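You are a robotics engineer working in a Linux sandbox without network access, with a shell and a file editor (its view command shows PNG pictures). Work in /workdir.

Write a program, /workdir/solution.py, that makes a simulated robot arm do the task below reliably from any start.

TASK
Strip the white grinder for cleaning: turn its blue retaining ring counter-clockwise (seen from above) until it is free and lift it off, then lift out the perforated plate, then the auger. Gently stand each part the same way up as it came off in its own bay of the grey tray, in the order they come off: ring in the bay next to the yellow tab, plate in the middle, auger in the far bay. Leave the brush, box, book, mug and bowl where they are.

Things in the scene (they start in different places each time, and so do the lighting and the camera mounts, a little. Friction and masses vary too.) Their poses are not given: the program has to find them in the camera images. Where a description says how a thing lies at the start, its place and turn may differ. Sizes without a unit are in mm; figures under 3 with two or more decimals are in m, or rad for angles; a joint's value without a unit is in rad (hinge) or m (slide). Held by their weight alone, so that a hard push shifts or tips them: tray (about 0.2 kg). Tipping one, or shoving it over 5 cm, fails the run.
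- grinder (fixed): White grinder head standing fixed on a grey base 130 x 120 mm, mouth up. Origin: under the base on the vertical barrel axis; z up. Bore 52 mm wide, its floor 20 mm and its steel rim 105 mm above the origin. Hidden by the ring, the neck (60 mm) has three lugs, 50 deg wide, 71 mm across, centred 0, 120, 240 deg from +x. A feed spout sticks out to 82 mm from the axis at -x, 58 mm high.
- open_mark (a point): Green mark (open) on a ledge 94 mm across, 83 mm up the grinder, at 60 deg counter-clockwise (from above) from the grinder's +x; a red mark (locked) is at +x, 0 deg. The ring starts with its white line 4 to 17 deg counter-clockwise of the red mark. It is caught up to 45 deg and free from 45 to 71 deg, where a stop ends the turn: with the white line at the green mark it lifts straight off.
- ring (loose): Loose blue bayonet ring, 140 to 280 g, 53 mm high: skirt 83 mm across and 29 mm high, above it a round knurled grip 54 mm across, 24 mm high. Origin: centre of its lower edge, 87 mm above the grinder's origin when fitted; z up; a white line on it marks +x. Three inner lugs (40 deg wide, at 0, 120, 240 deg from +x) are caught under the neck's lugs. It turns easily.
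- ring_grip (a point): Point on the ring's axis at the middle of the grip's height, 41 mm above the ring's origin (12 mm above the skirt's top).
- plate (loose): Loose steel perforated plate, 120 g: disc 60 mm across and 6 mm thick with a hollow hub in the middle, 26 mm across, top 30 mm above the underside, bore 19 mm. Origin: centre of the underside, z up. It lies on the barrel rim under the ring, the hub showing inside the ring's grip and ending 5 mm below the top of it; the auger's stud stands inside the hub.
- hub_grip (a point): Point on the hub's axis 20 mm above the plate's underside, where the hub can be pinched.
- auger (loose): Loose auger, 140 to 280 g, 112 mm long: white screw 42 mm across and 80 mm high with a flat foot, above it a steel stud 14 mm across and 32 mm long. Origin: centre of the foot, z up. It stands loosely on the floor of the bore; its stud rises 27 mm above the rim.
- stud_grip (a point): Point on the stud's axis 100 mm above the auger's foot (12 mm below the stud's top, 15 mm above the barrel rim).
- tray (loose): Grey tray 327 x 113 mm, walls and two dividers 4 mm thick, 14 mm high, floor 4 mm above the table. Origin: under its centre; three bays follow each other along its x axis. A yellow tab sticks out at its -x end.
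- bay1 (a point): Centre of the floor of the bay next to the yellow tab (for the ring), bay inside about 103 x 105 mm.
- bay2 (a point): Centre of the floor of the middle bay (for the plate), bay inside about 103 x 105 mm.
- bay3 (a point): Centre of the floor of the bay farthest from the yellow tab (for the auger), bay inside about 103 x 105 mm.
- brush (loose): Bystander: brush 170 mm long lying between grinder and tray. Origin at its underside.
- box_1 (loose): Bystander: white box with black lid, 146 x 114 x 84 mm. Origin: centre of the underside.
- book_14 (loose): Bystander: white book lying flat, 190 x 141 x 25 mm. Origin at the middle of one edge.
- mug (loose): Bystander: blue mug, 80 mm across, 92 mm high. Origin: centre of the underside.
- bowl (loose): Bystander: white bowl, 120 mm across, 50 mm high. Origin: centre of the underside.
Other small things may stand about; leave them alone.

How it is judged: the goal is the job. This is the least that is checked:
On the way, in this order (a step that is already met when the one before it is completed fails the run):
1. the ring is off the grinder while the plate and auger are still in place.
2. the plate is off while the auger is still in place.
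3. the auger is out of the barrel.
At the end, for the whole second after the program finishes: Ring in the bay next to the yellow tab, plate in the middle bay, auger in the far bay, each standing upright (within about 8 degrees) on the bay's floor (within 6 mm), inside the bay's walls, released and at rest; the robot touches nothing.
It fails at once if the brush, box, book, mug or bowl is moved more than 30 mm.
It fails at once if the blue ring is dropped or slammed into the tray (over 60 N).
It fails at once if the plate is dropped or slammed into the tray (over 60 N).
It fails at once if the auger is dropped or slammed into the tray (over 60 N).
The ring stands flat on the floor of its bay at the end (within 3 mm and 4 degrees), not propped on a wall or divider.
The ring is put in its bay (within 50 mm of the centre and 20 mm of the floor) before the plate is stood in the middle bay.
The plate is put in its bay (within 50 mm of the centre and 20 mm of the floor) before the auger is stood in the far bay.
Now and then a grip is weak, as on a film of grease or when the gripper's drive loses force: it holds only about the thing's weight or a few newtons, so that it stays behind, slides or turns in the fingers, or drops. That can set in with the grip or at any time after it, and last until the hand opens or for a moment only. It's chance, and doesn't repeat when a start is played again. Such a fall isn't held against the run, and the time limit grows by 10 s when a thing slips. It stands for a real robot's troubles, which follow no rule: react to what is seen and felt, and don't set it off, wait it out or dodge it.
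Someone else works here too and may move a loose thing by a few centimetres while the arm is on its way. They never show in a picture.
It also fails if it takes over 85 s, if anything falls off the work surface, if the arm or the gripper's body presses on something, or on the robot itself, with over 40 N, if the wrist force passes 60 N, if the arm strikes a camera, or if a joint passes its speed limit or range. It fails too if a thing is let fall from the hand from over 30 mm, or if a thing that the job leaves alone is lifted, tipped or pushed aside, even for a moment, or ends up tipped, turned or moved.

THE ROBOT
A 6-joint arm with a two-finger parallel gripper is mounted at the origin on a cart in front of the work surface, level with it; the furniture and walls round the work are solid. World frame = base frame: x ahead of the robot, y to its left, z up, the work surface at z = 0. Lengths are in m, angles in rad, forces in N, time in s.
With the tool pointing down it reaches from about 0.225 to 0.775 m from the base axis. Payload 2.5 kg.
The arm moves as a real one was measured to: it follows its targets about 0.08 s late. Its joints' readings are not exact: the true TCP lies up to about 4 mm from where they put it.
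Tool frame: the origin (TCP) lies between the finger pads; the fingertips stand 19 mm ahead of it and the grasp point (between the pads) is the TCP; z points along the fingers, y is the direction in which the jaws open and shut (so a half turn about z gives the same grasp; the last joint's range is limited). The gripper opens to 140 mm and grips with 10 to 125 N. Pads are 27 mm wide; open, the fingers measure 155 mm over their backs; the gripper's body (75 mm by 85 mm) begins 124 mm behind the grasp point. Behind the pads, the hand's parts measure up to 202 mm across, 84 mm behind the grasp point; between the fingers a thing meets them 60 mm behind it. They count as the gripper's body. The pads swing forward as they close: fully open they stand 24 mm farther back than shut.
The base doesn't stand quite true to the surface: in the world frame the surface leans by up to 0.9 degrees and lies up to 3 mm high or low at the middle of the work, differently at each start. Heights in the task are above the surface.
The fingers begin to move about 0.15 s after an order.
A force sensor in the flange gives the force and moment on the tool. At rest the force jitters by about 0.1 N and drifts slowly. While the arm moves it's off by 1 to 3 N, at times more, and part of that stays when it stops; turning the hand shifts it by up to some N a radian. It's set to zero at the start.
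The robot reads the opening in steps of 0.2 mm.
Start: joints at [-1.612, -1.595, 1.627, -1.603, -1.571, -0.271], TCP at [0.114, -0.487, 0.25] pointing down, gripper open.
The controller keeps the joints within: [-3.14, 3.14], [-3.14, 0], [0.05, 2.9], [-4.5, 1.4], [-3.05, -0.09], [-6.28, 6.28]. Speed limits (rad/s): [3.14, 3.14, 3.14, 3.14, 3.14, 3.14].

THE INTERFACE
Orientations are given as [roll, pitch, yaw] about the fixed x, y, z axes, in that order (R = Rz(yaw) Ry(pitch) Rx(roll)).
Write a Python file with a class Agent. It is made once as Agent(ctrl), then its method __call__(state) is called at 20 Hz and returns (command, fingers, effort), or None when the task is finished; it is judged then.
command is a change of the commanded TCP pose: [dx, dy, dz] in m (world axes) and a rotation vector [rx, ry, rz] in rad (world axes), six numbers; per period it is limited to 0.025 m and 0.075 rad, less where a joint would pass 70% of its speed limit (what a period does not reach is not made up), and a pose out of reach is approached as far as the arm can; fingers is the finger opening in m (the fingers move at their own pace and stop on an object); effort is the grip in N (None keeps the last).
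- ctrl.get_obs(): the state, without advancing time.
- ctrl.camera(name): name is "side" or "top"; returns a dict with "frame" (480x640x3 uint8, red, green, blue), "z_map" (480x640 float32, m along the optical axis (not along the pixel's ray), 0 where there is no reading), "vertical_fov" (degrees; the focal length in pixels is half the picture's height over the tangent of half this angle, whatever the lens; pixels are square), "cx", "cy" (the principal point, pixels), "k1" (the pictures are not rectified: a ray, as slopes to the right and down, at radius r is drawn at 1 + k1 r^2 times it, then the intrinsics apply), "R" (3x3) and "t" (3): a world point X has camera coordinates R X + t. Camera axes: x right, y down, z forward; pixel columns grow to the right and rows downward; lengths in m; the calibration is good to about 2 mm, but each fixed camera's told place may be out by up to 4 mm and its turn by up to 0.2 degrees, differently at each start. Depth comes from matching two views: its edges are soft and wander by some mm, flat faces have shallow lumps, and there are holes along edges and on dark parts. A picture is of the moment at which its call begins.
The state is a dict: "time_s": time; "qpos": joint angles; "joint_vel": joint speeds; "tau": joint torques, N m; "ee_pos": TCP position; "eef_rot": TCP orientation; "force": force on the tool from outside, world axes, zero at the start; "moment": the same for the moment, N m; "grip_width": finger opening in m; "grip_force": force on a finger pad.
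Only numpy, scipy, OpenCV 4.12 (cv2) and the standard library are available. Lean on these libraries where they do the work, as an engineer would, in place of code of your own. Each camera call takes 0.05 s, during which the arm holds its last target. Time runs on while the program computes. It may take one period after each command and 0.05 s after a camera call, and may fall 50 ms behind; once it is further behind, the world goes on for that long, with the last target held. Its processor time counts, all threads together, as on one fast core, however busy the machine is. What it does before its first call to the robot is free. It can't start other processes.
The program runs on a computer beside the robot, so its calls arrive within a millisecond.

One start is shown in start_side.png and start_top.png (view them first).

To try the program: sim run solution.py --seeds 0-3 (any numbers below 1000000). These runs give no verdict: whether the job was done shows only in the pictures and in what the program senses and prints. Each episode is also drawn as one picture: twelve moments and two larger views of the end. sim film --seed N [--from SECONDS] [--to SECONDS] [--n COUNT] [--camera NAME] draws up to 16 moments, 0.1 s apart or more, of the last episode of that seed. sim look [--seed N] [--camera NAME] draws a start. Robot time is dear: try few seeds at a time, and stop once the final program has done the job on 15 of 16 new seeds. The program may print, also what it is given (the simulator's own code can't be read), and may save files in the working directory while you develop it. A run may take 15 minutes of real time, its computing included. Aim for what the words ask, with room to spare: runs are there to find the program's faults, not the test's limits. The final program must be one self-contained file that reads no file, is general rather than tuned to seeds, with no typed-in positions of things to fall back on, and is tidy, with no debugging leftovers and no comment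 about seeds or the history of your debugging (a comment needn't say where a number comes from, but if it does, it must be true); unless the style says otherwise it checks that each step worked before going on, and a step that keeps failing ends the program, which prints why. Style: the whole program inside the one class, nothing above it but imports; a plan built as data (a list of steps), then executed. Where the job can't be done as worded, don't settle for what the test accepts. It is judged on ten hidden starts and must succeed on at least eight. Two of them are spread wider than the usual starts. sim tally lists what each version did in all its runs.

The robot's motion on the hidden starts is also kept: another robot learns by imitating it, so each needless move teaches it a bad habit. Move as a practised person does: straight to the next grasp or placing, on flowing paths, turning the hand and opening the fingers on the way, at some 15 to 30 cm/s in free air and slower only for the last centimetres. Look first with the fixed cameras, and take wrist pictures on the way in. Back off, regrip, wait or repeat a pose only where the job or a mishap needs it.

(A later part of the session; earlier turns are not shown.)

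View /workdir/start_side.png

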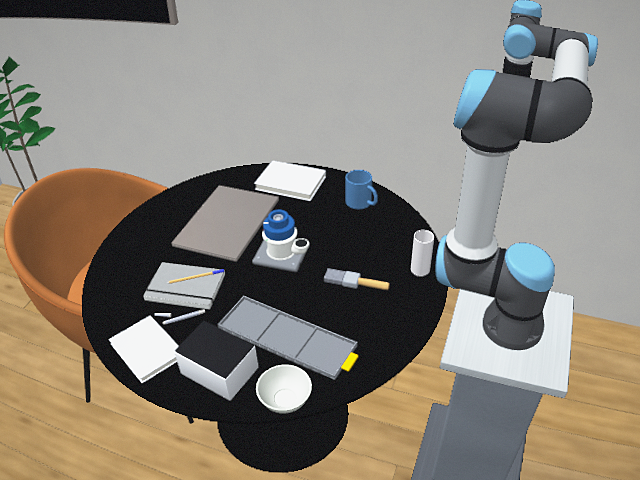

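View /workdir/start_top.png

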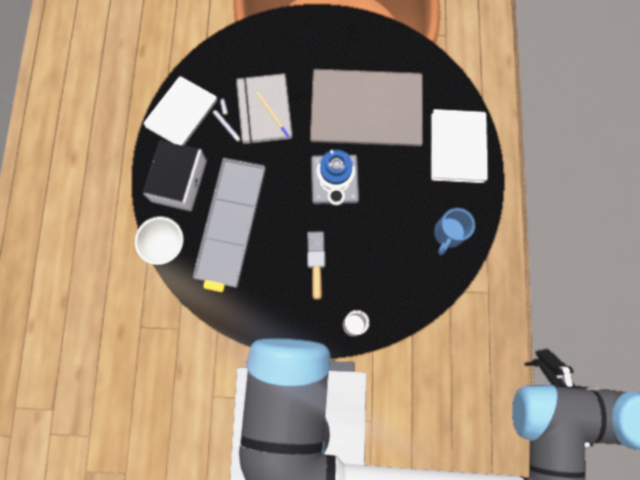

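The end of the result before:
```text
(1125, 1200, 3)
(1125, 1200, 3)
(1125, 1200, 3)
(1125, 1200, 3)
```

```bash
cd /workdir && cat > ends.py <<'E'
import sys, glob, cv2, numpy as np
tiles=[]
for s in sys.argv[1:]:
    f=sorted(glob.glob(f'pics/film_*_{s}.png'),key=lambda p:int(p.split('_')[1]))[-1]
    im=cv2.imread(f)[675:]
    side=cv2.resize(im[130:330,760:1020],None,fx=2.7,fy=2.7,interpolation=cv2.INTER_CUBIC)
    cv2.putText(side,s,(5,25),0,0.9,(0,255,255),2)
    tiles.append(side)
while len(tiles)%2: tiles.append(0*tiles[0])
cv2.imwrite('a.png',np.vstack([np.hstack(tiles[i:i+2]) for i in range(0,len(tiles),2)]))
E
python3 ends.py 100 101 102 103
```

View /workdir/a.png

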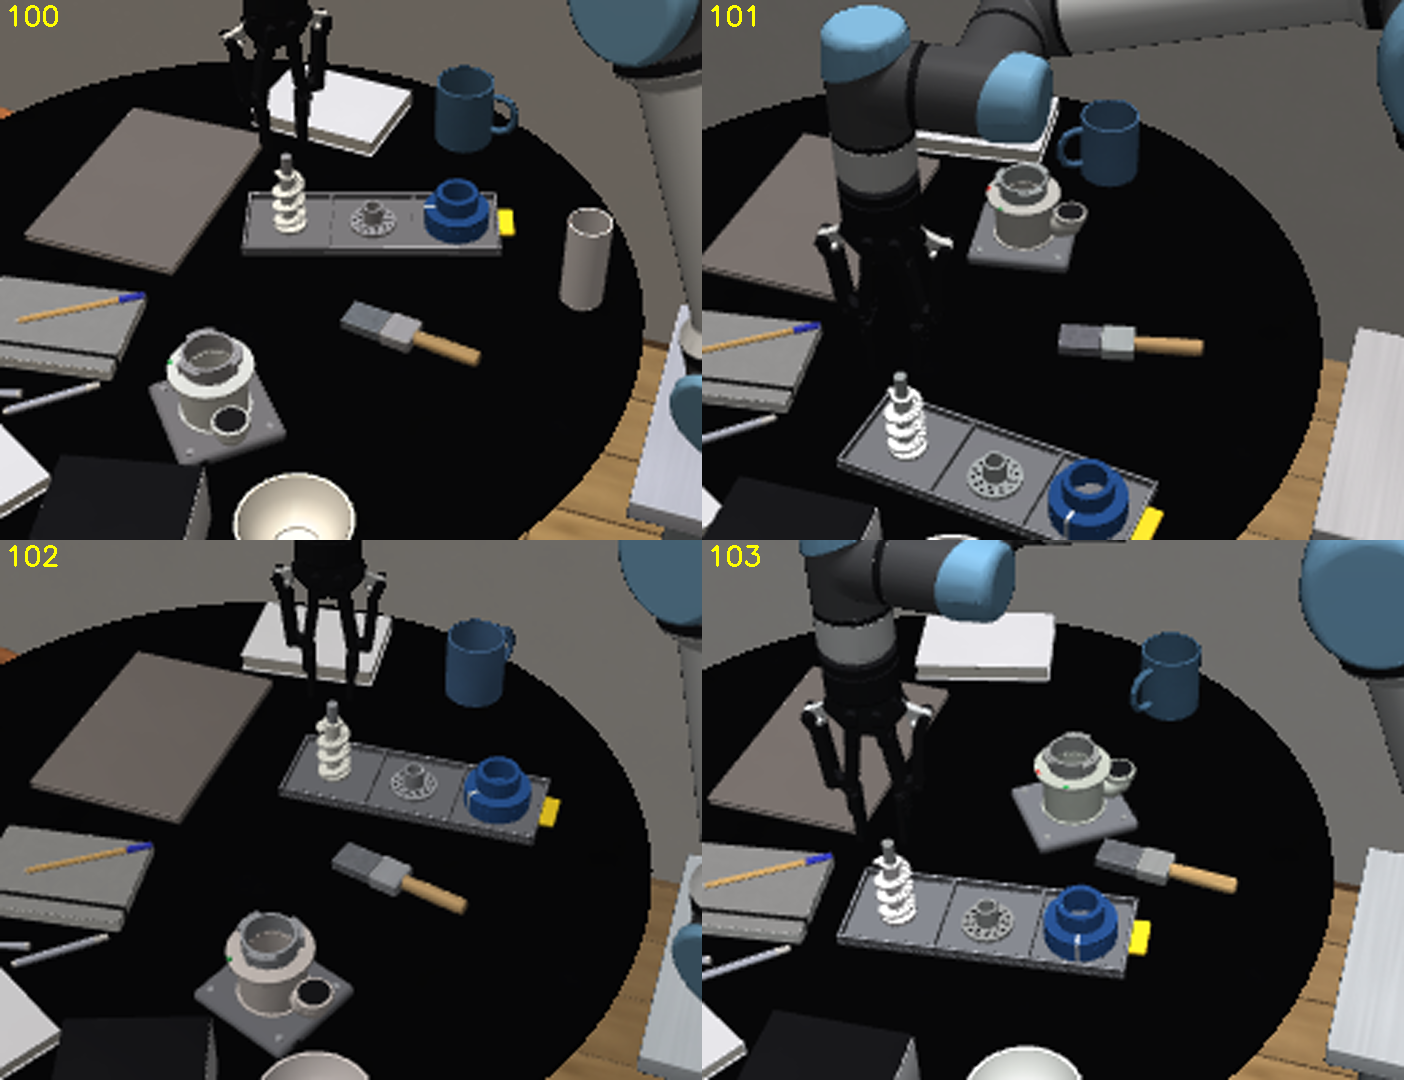

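```bash
cd /workdir && sim run solution.py --seeds 104-107 && python3 ends.py 104 105 106 107
```

View /workdir/a.png

```text
seed 104: ran (21.65 s, 0.05 s of it while the program computed)
  peaks (forces smoothed over 0.04 s; joint_speed as a share of its limit): {'wrist_N': 16.19, 'joint_speed': 0.35}
  printed:
    The ring, the plate and the auger stand in their bays.
seed 105: ran (25.66 s, 0.06 s of it while the program computed)
  peaks (forces smoothed over 0.04 s; joint_speed as a share of its limit): {'wrist_N': 12.07, 'joint_speed': 0.39}; upsets: ['tray was moved 29 mm at 7.6 s']
  printed:
    The ring, the plate and the auger stand in their bays.
seed 106: ran (21.81 s, 0.06 s of it while the program computed)
  peaks (forces smoothed over 0.04 s; joint_speed as a share of its limit): {'wrist_N': 23.03, 'joint_speed': 0.4}
  printed:
    The ring, the plate and the auger stand in their bays.
seed 107: ran (24.0 s, 0.05 s of it while the program computed)
  peaks (forces smoothed over 0.04 s; joint_speed as a share of its limit): {'wrist_N': 9.3, 'joint_speed': 0.41}
  printed:
    4.0 s, unlock ring: the grip is too weak to turn it to the stop
    The ring, the plate and the auger stand in their bays.
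seed 104 drawn, picture: /workdir/pics/film_44_104.png
seed 105 drawn, picture: /workdir/pics/film_44_105.png
seed 106 drawn, picture: /workdir/pics/film_44_106.png
seed 107 drawn, picture: /workdir/pics/film_44_107.png
4 run
```

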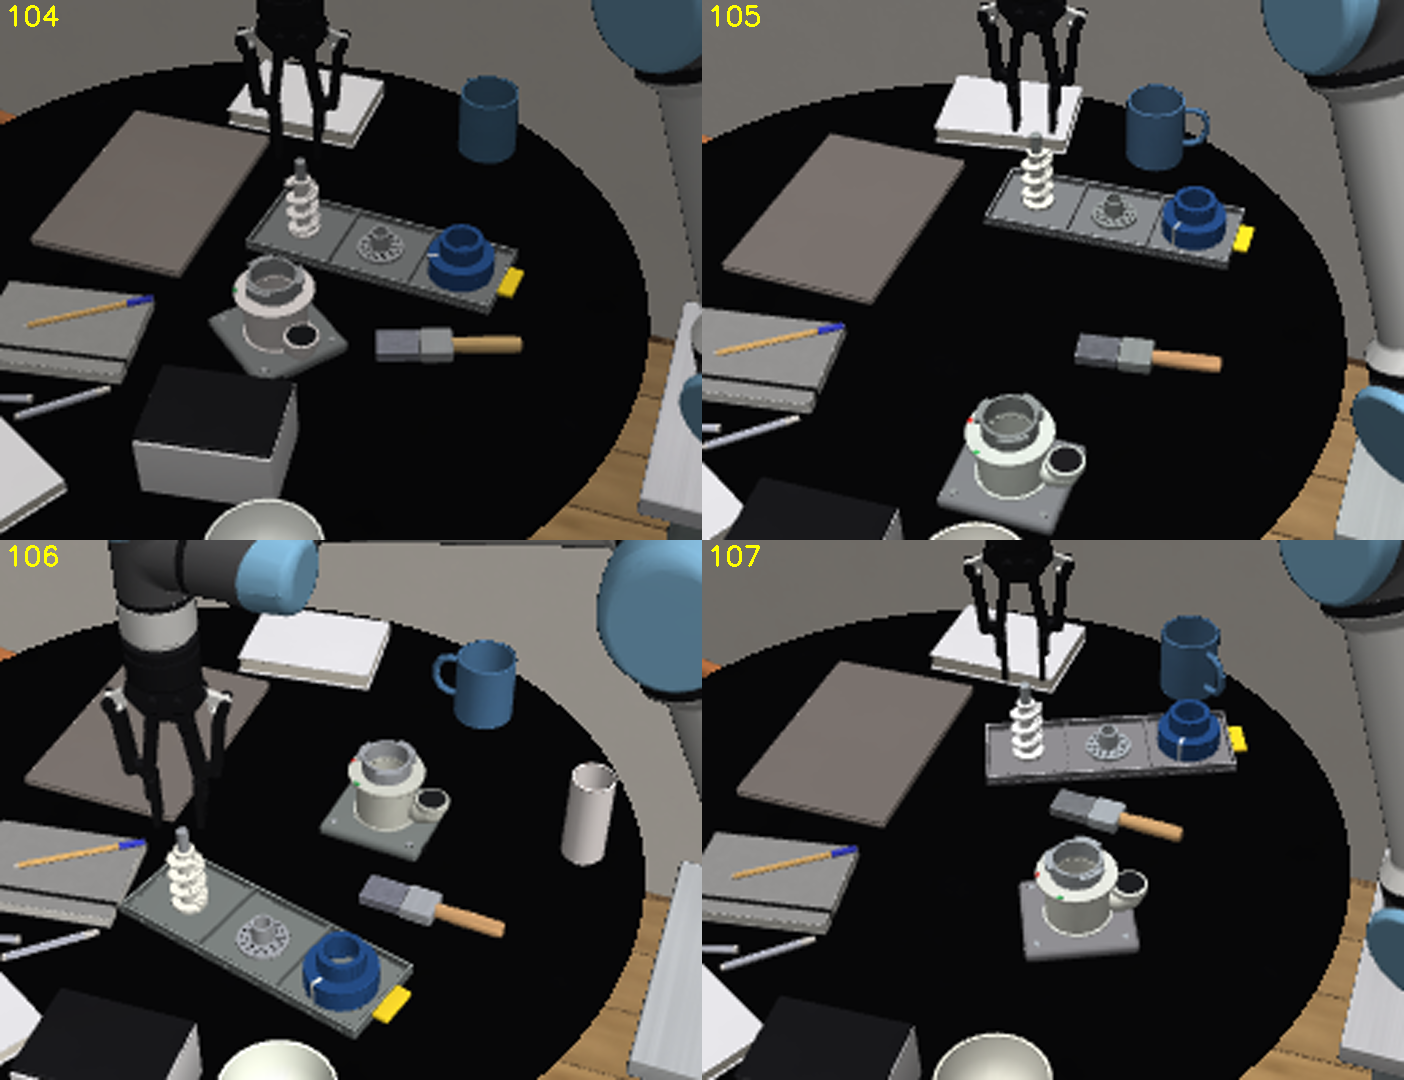

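```bash
cd /workdir && sim run solution.py --seeds 108-111 && python3 ends.py 108 109 110 111
```

View /workdir/a.png

```text
seed 108: ran (25.33 s, 0.08 s of it while the program computed)
  peaks (forces smoothed over 0.04 s; joint_speed as a share of its limit): {'wrist_N': 21.27, 'joint_speed': 0.41}; upsets: ['tray was moved 27 mm at 7.2 s']
  printed:
    The ring, the plate and the auger stand in their bays.
seed 109: ran (22.97 s, 0.07 s of it while the program computed)
  peaks (forces smoothed over 0.04 s; joint_speed as a share of its limit): {'wrist_N': 22.32, 'joint_speed': 0.41}
  printed:
    The ring, the plate and the auger stand in their bays.
seed 110: ran (22.7 s, 0.05 s of it while the program computed)
  peaks (forces smoothed over 0.04 s; joint_speed as a share of its limit): {'wrist_N': 20.98, 'joint_speed': 0.41}
  printed:
    The ring, the plate and the auger stand in their bays.
seed 111: ran (25.12 s, 0.07 s of it while the program computed)
  peaks (forces smoothed over 0.04 s; joint_speed as a share of its limit): {'wrist_N': 21.48, 'joint_speed': 0.35}
  printed:
    17.4 s, carry auger: the grip is too weak to lift it
    17.5 s, put_back auger: it stayed behind
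    The ring, the plate and the auger stand in their bays.
seed 108 drawn, picture: /workdir/pics/film_48_108.png
seed 109 drawn, picture: /workdir/pics/film_48_109.png
seed 110 drawn, picture: /workdir/pics/film_48_110.png
seed 111 drawn, picture: /workdir/pics/film_48_111.png
4 run
```

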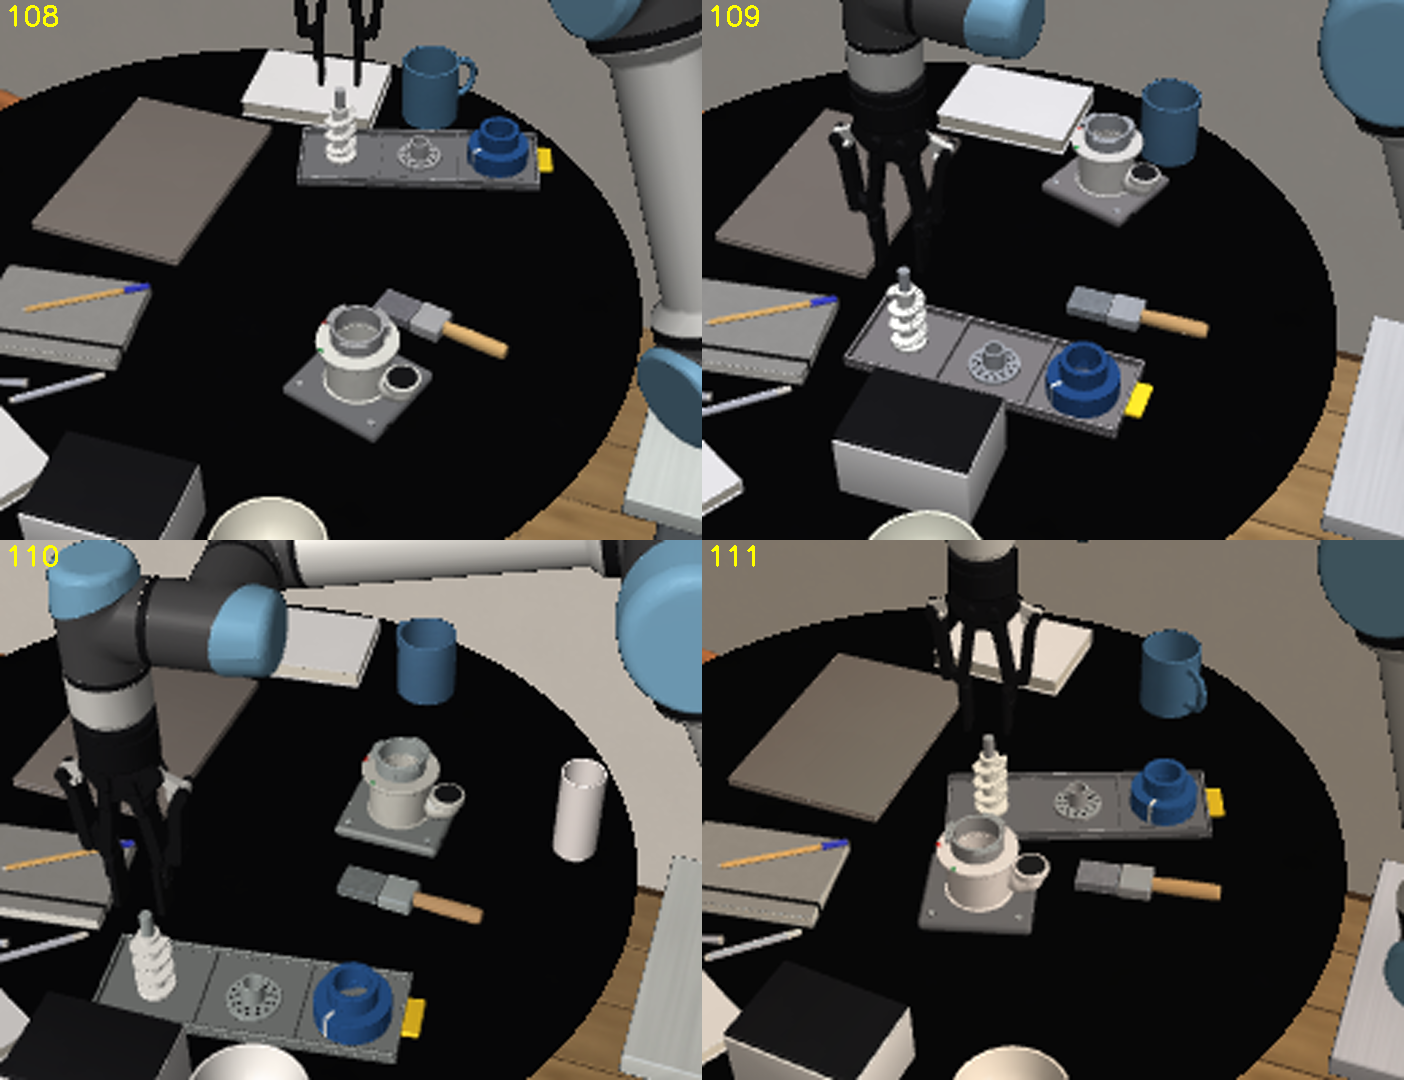

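```bash
cd /workdir && sim film --seed 111 --from 16.6 --to 21.1 --n 16 --camera side; sim run solution.py --seeds 112-115 && python3 ends.py 112 113 114 115; sim tally
```

View /workdir/a.png

```text
picture: /workdir/pics/part_2_111.png
seed 112: ran (24.83 s, 0.08 s of it while the program computed)
  peaks (forces smoothed over 0.04 s; joint_speed as a share of its limit): {'wrist_N': 14.83, 'joint_speed': 0.4}
  printed:
    The ring, the plate and the auger stand in their bays.
seed 113: ran (25.47 s, 0.07 s of it while the program computed)
  peaks (forces smoothed over 0.04 s; joint_speed as a share of its limit): {'wrist_N': 21.17, 'joint_speed': 0.34}
  printed:
    The ring, the plate and the auger stand in their bays.
seed 114: ran (25.21 s, 0.06 s of it while the program computed)
  peaks (forces smoothed over 0.04 s; joint_speed as a share of its limit): {'wrist_N': 22.34, 'joint_speed': 0.49}
  printed:
    The ring, the plate and the auger stand in their bays.
seed 115: ran (21.01 s, 0.06 s of it while the program computed)
  peaks (forces smoothed over 0.04 s; joint_speed as a share of its limit): {'wrist_N': 15.9, 'joint_speed': 0.4}
  printed:
    The ring, the plate and the auger stand in their bays.
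seed 112 drawn, picture: /workdir/pics/film_52_112.png
seed 113 drawn, picture: /workdir/pics/film_52_113.png
seed 114 drawn, picture: /workdir/pics/film_52_114.png
seed 115 drawn, picture: /workdir/pics/film_52_115.png
4 run
version 1, cap.py: 8 runs, on seeds 0-7; peak wrist force 0 N, highest fall 0 mm, largest shift of a thing to be left alone 0 mm
version 2, exp1.py: 1 runs, on seeds 0; peak wrist force 23 N, highest fall 0 mm, largest shift of a thing to be left alone 0 mm
version 3, dev.py: 7 runs, on seeds 0-2,20-23; peak wrist force 23 N, highest fall 0 mm, largest shift of a thing to be left alone 0 mm
version 4, drop.py: 4 runs, on seeds 10-13; peak wrist force 18 N, highest fall 112 mm, largest shift of a thing to be left alone 51 mm
version 5, drop.py: 3 runs, on seeds 11-13; peak wrist force 20 N, highest fall 109 mm, largest shift of a thing to be left alone 20 mm
version 6, drop.py: 6 runs, on seeds 11,13,30-31; peak wrist force 30 N, highest fall 85 mm, largest shift of a thing to be left alone 65 mm
version 7, drop.py: 7 runs, on seeds 13,40-41; peak wrist force 66 N, highest fall 108 mm, largest shift of a thing to be left alone 451 mm
version 8, solution.py as it stands: 16 runs, on seeds 100-115; peak wrist force 23 N, highest fall 40 mm, largest shift of a thing to be left alone 0 mm
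```

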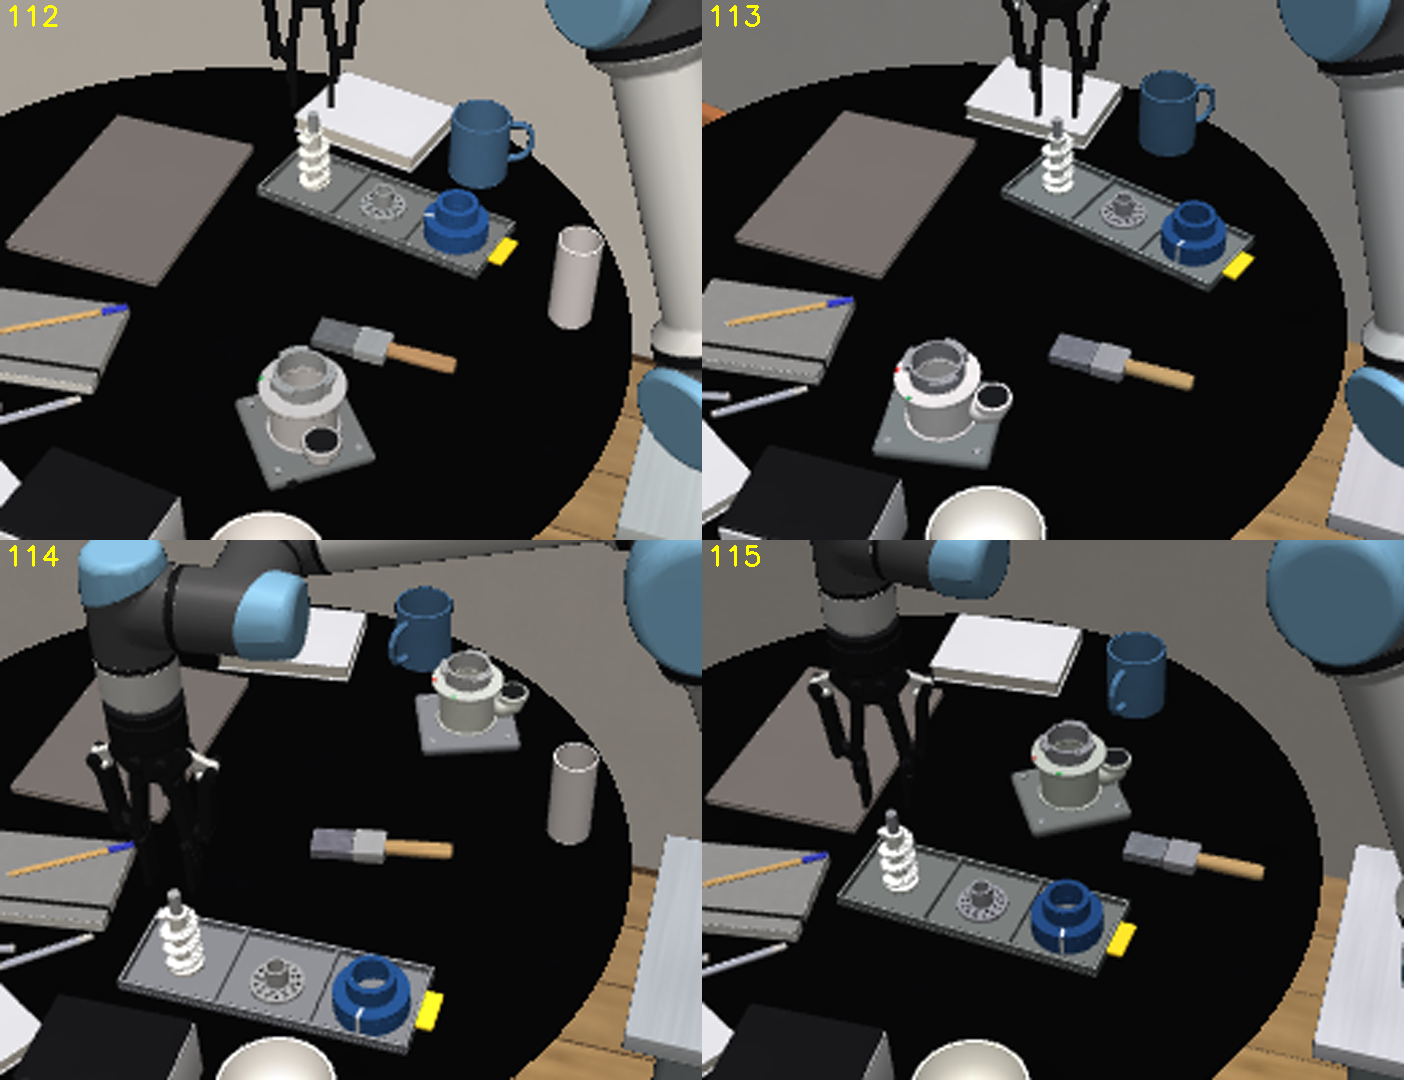

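View /workdir/pics/part_2_111.png

```bash
cd /workdir && sim film --seed 111 --from 16.9 --to 17.7 --n 9 --camera side; md5sum solution.py
```

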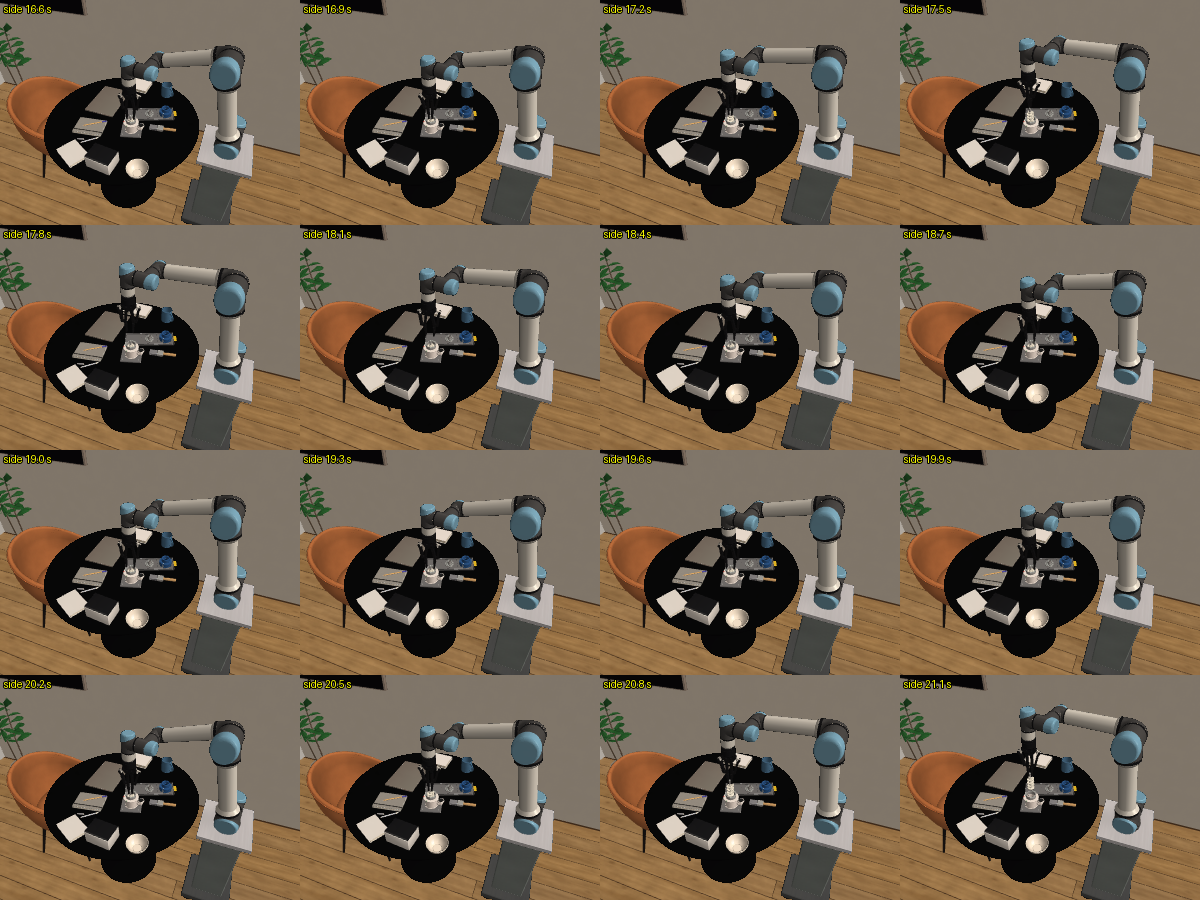

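```text
picture: /workdir/pics/part_3_111.png
5623638bf39fb75ef678f68c42bb9e01  solution.py
```

```bash
cd /workdir && python3 -c "
import cv2,numpy as np
im=cv2.imread('pics/part_3_111.png');print(im.shape)
H,W=im.shape[:2]
for cols in (3,4):
    w=W//cols;h=w*3//4
    if H%h==0: break
print(cols,w,h)
s=w/300
t=[]
for k in range(9):
    r,c=divmod(k,cols)
    f=im[r*h:(r+1)*h,c*w:(c+1)*w]
    x=cv2.resize(f[int(60*s):int(140*s),int(112*s):int(148*s)],(216,480),interpolation=cv2.INTER_CUBIC)
    cv2.putText(x,'%.1f'%(16.9+.1*k),(5,20),0,.7,(0,255,255),2);t.append(x)
x=np.hstack(t[1:]);cv2.imwrite('a.png',np.uint8(255*(x/255)**0.6))"
```

View /workdir/a.png

```text
(900, 1200, 3)
3 400 300
```

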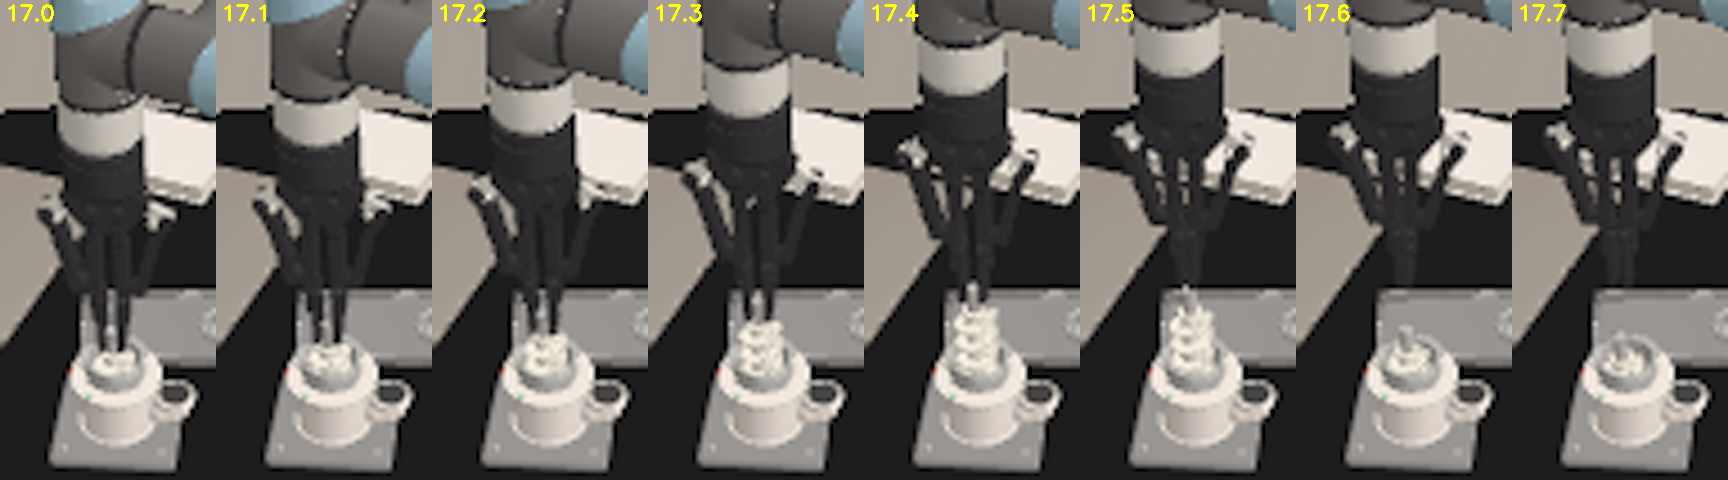

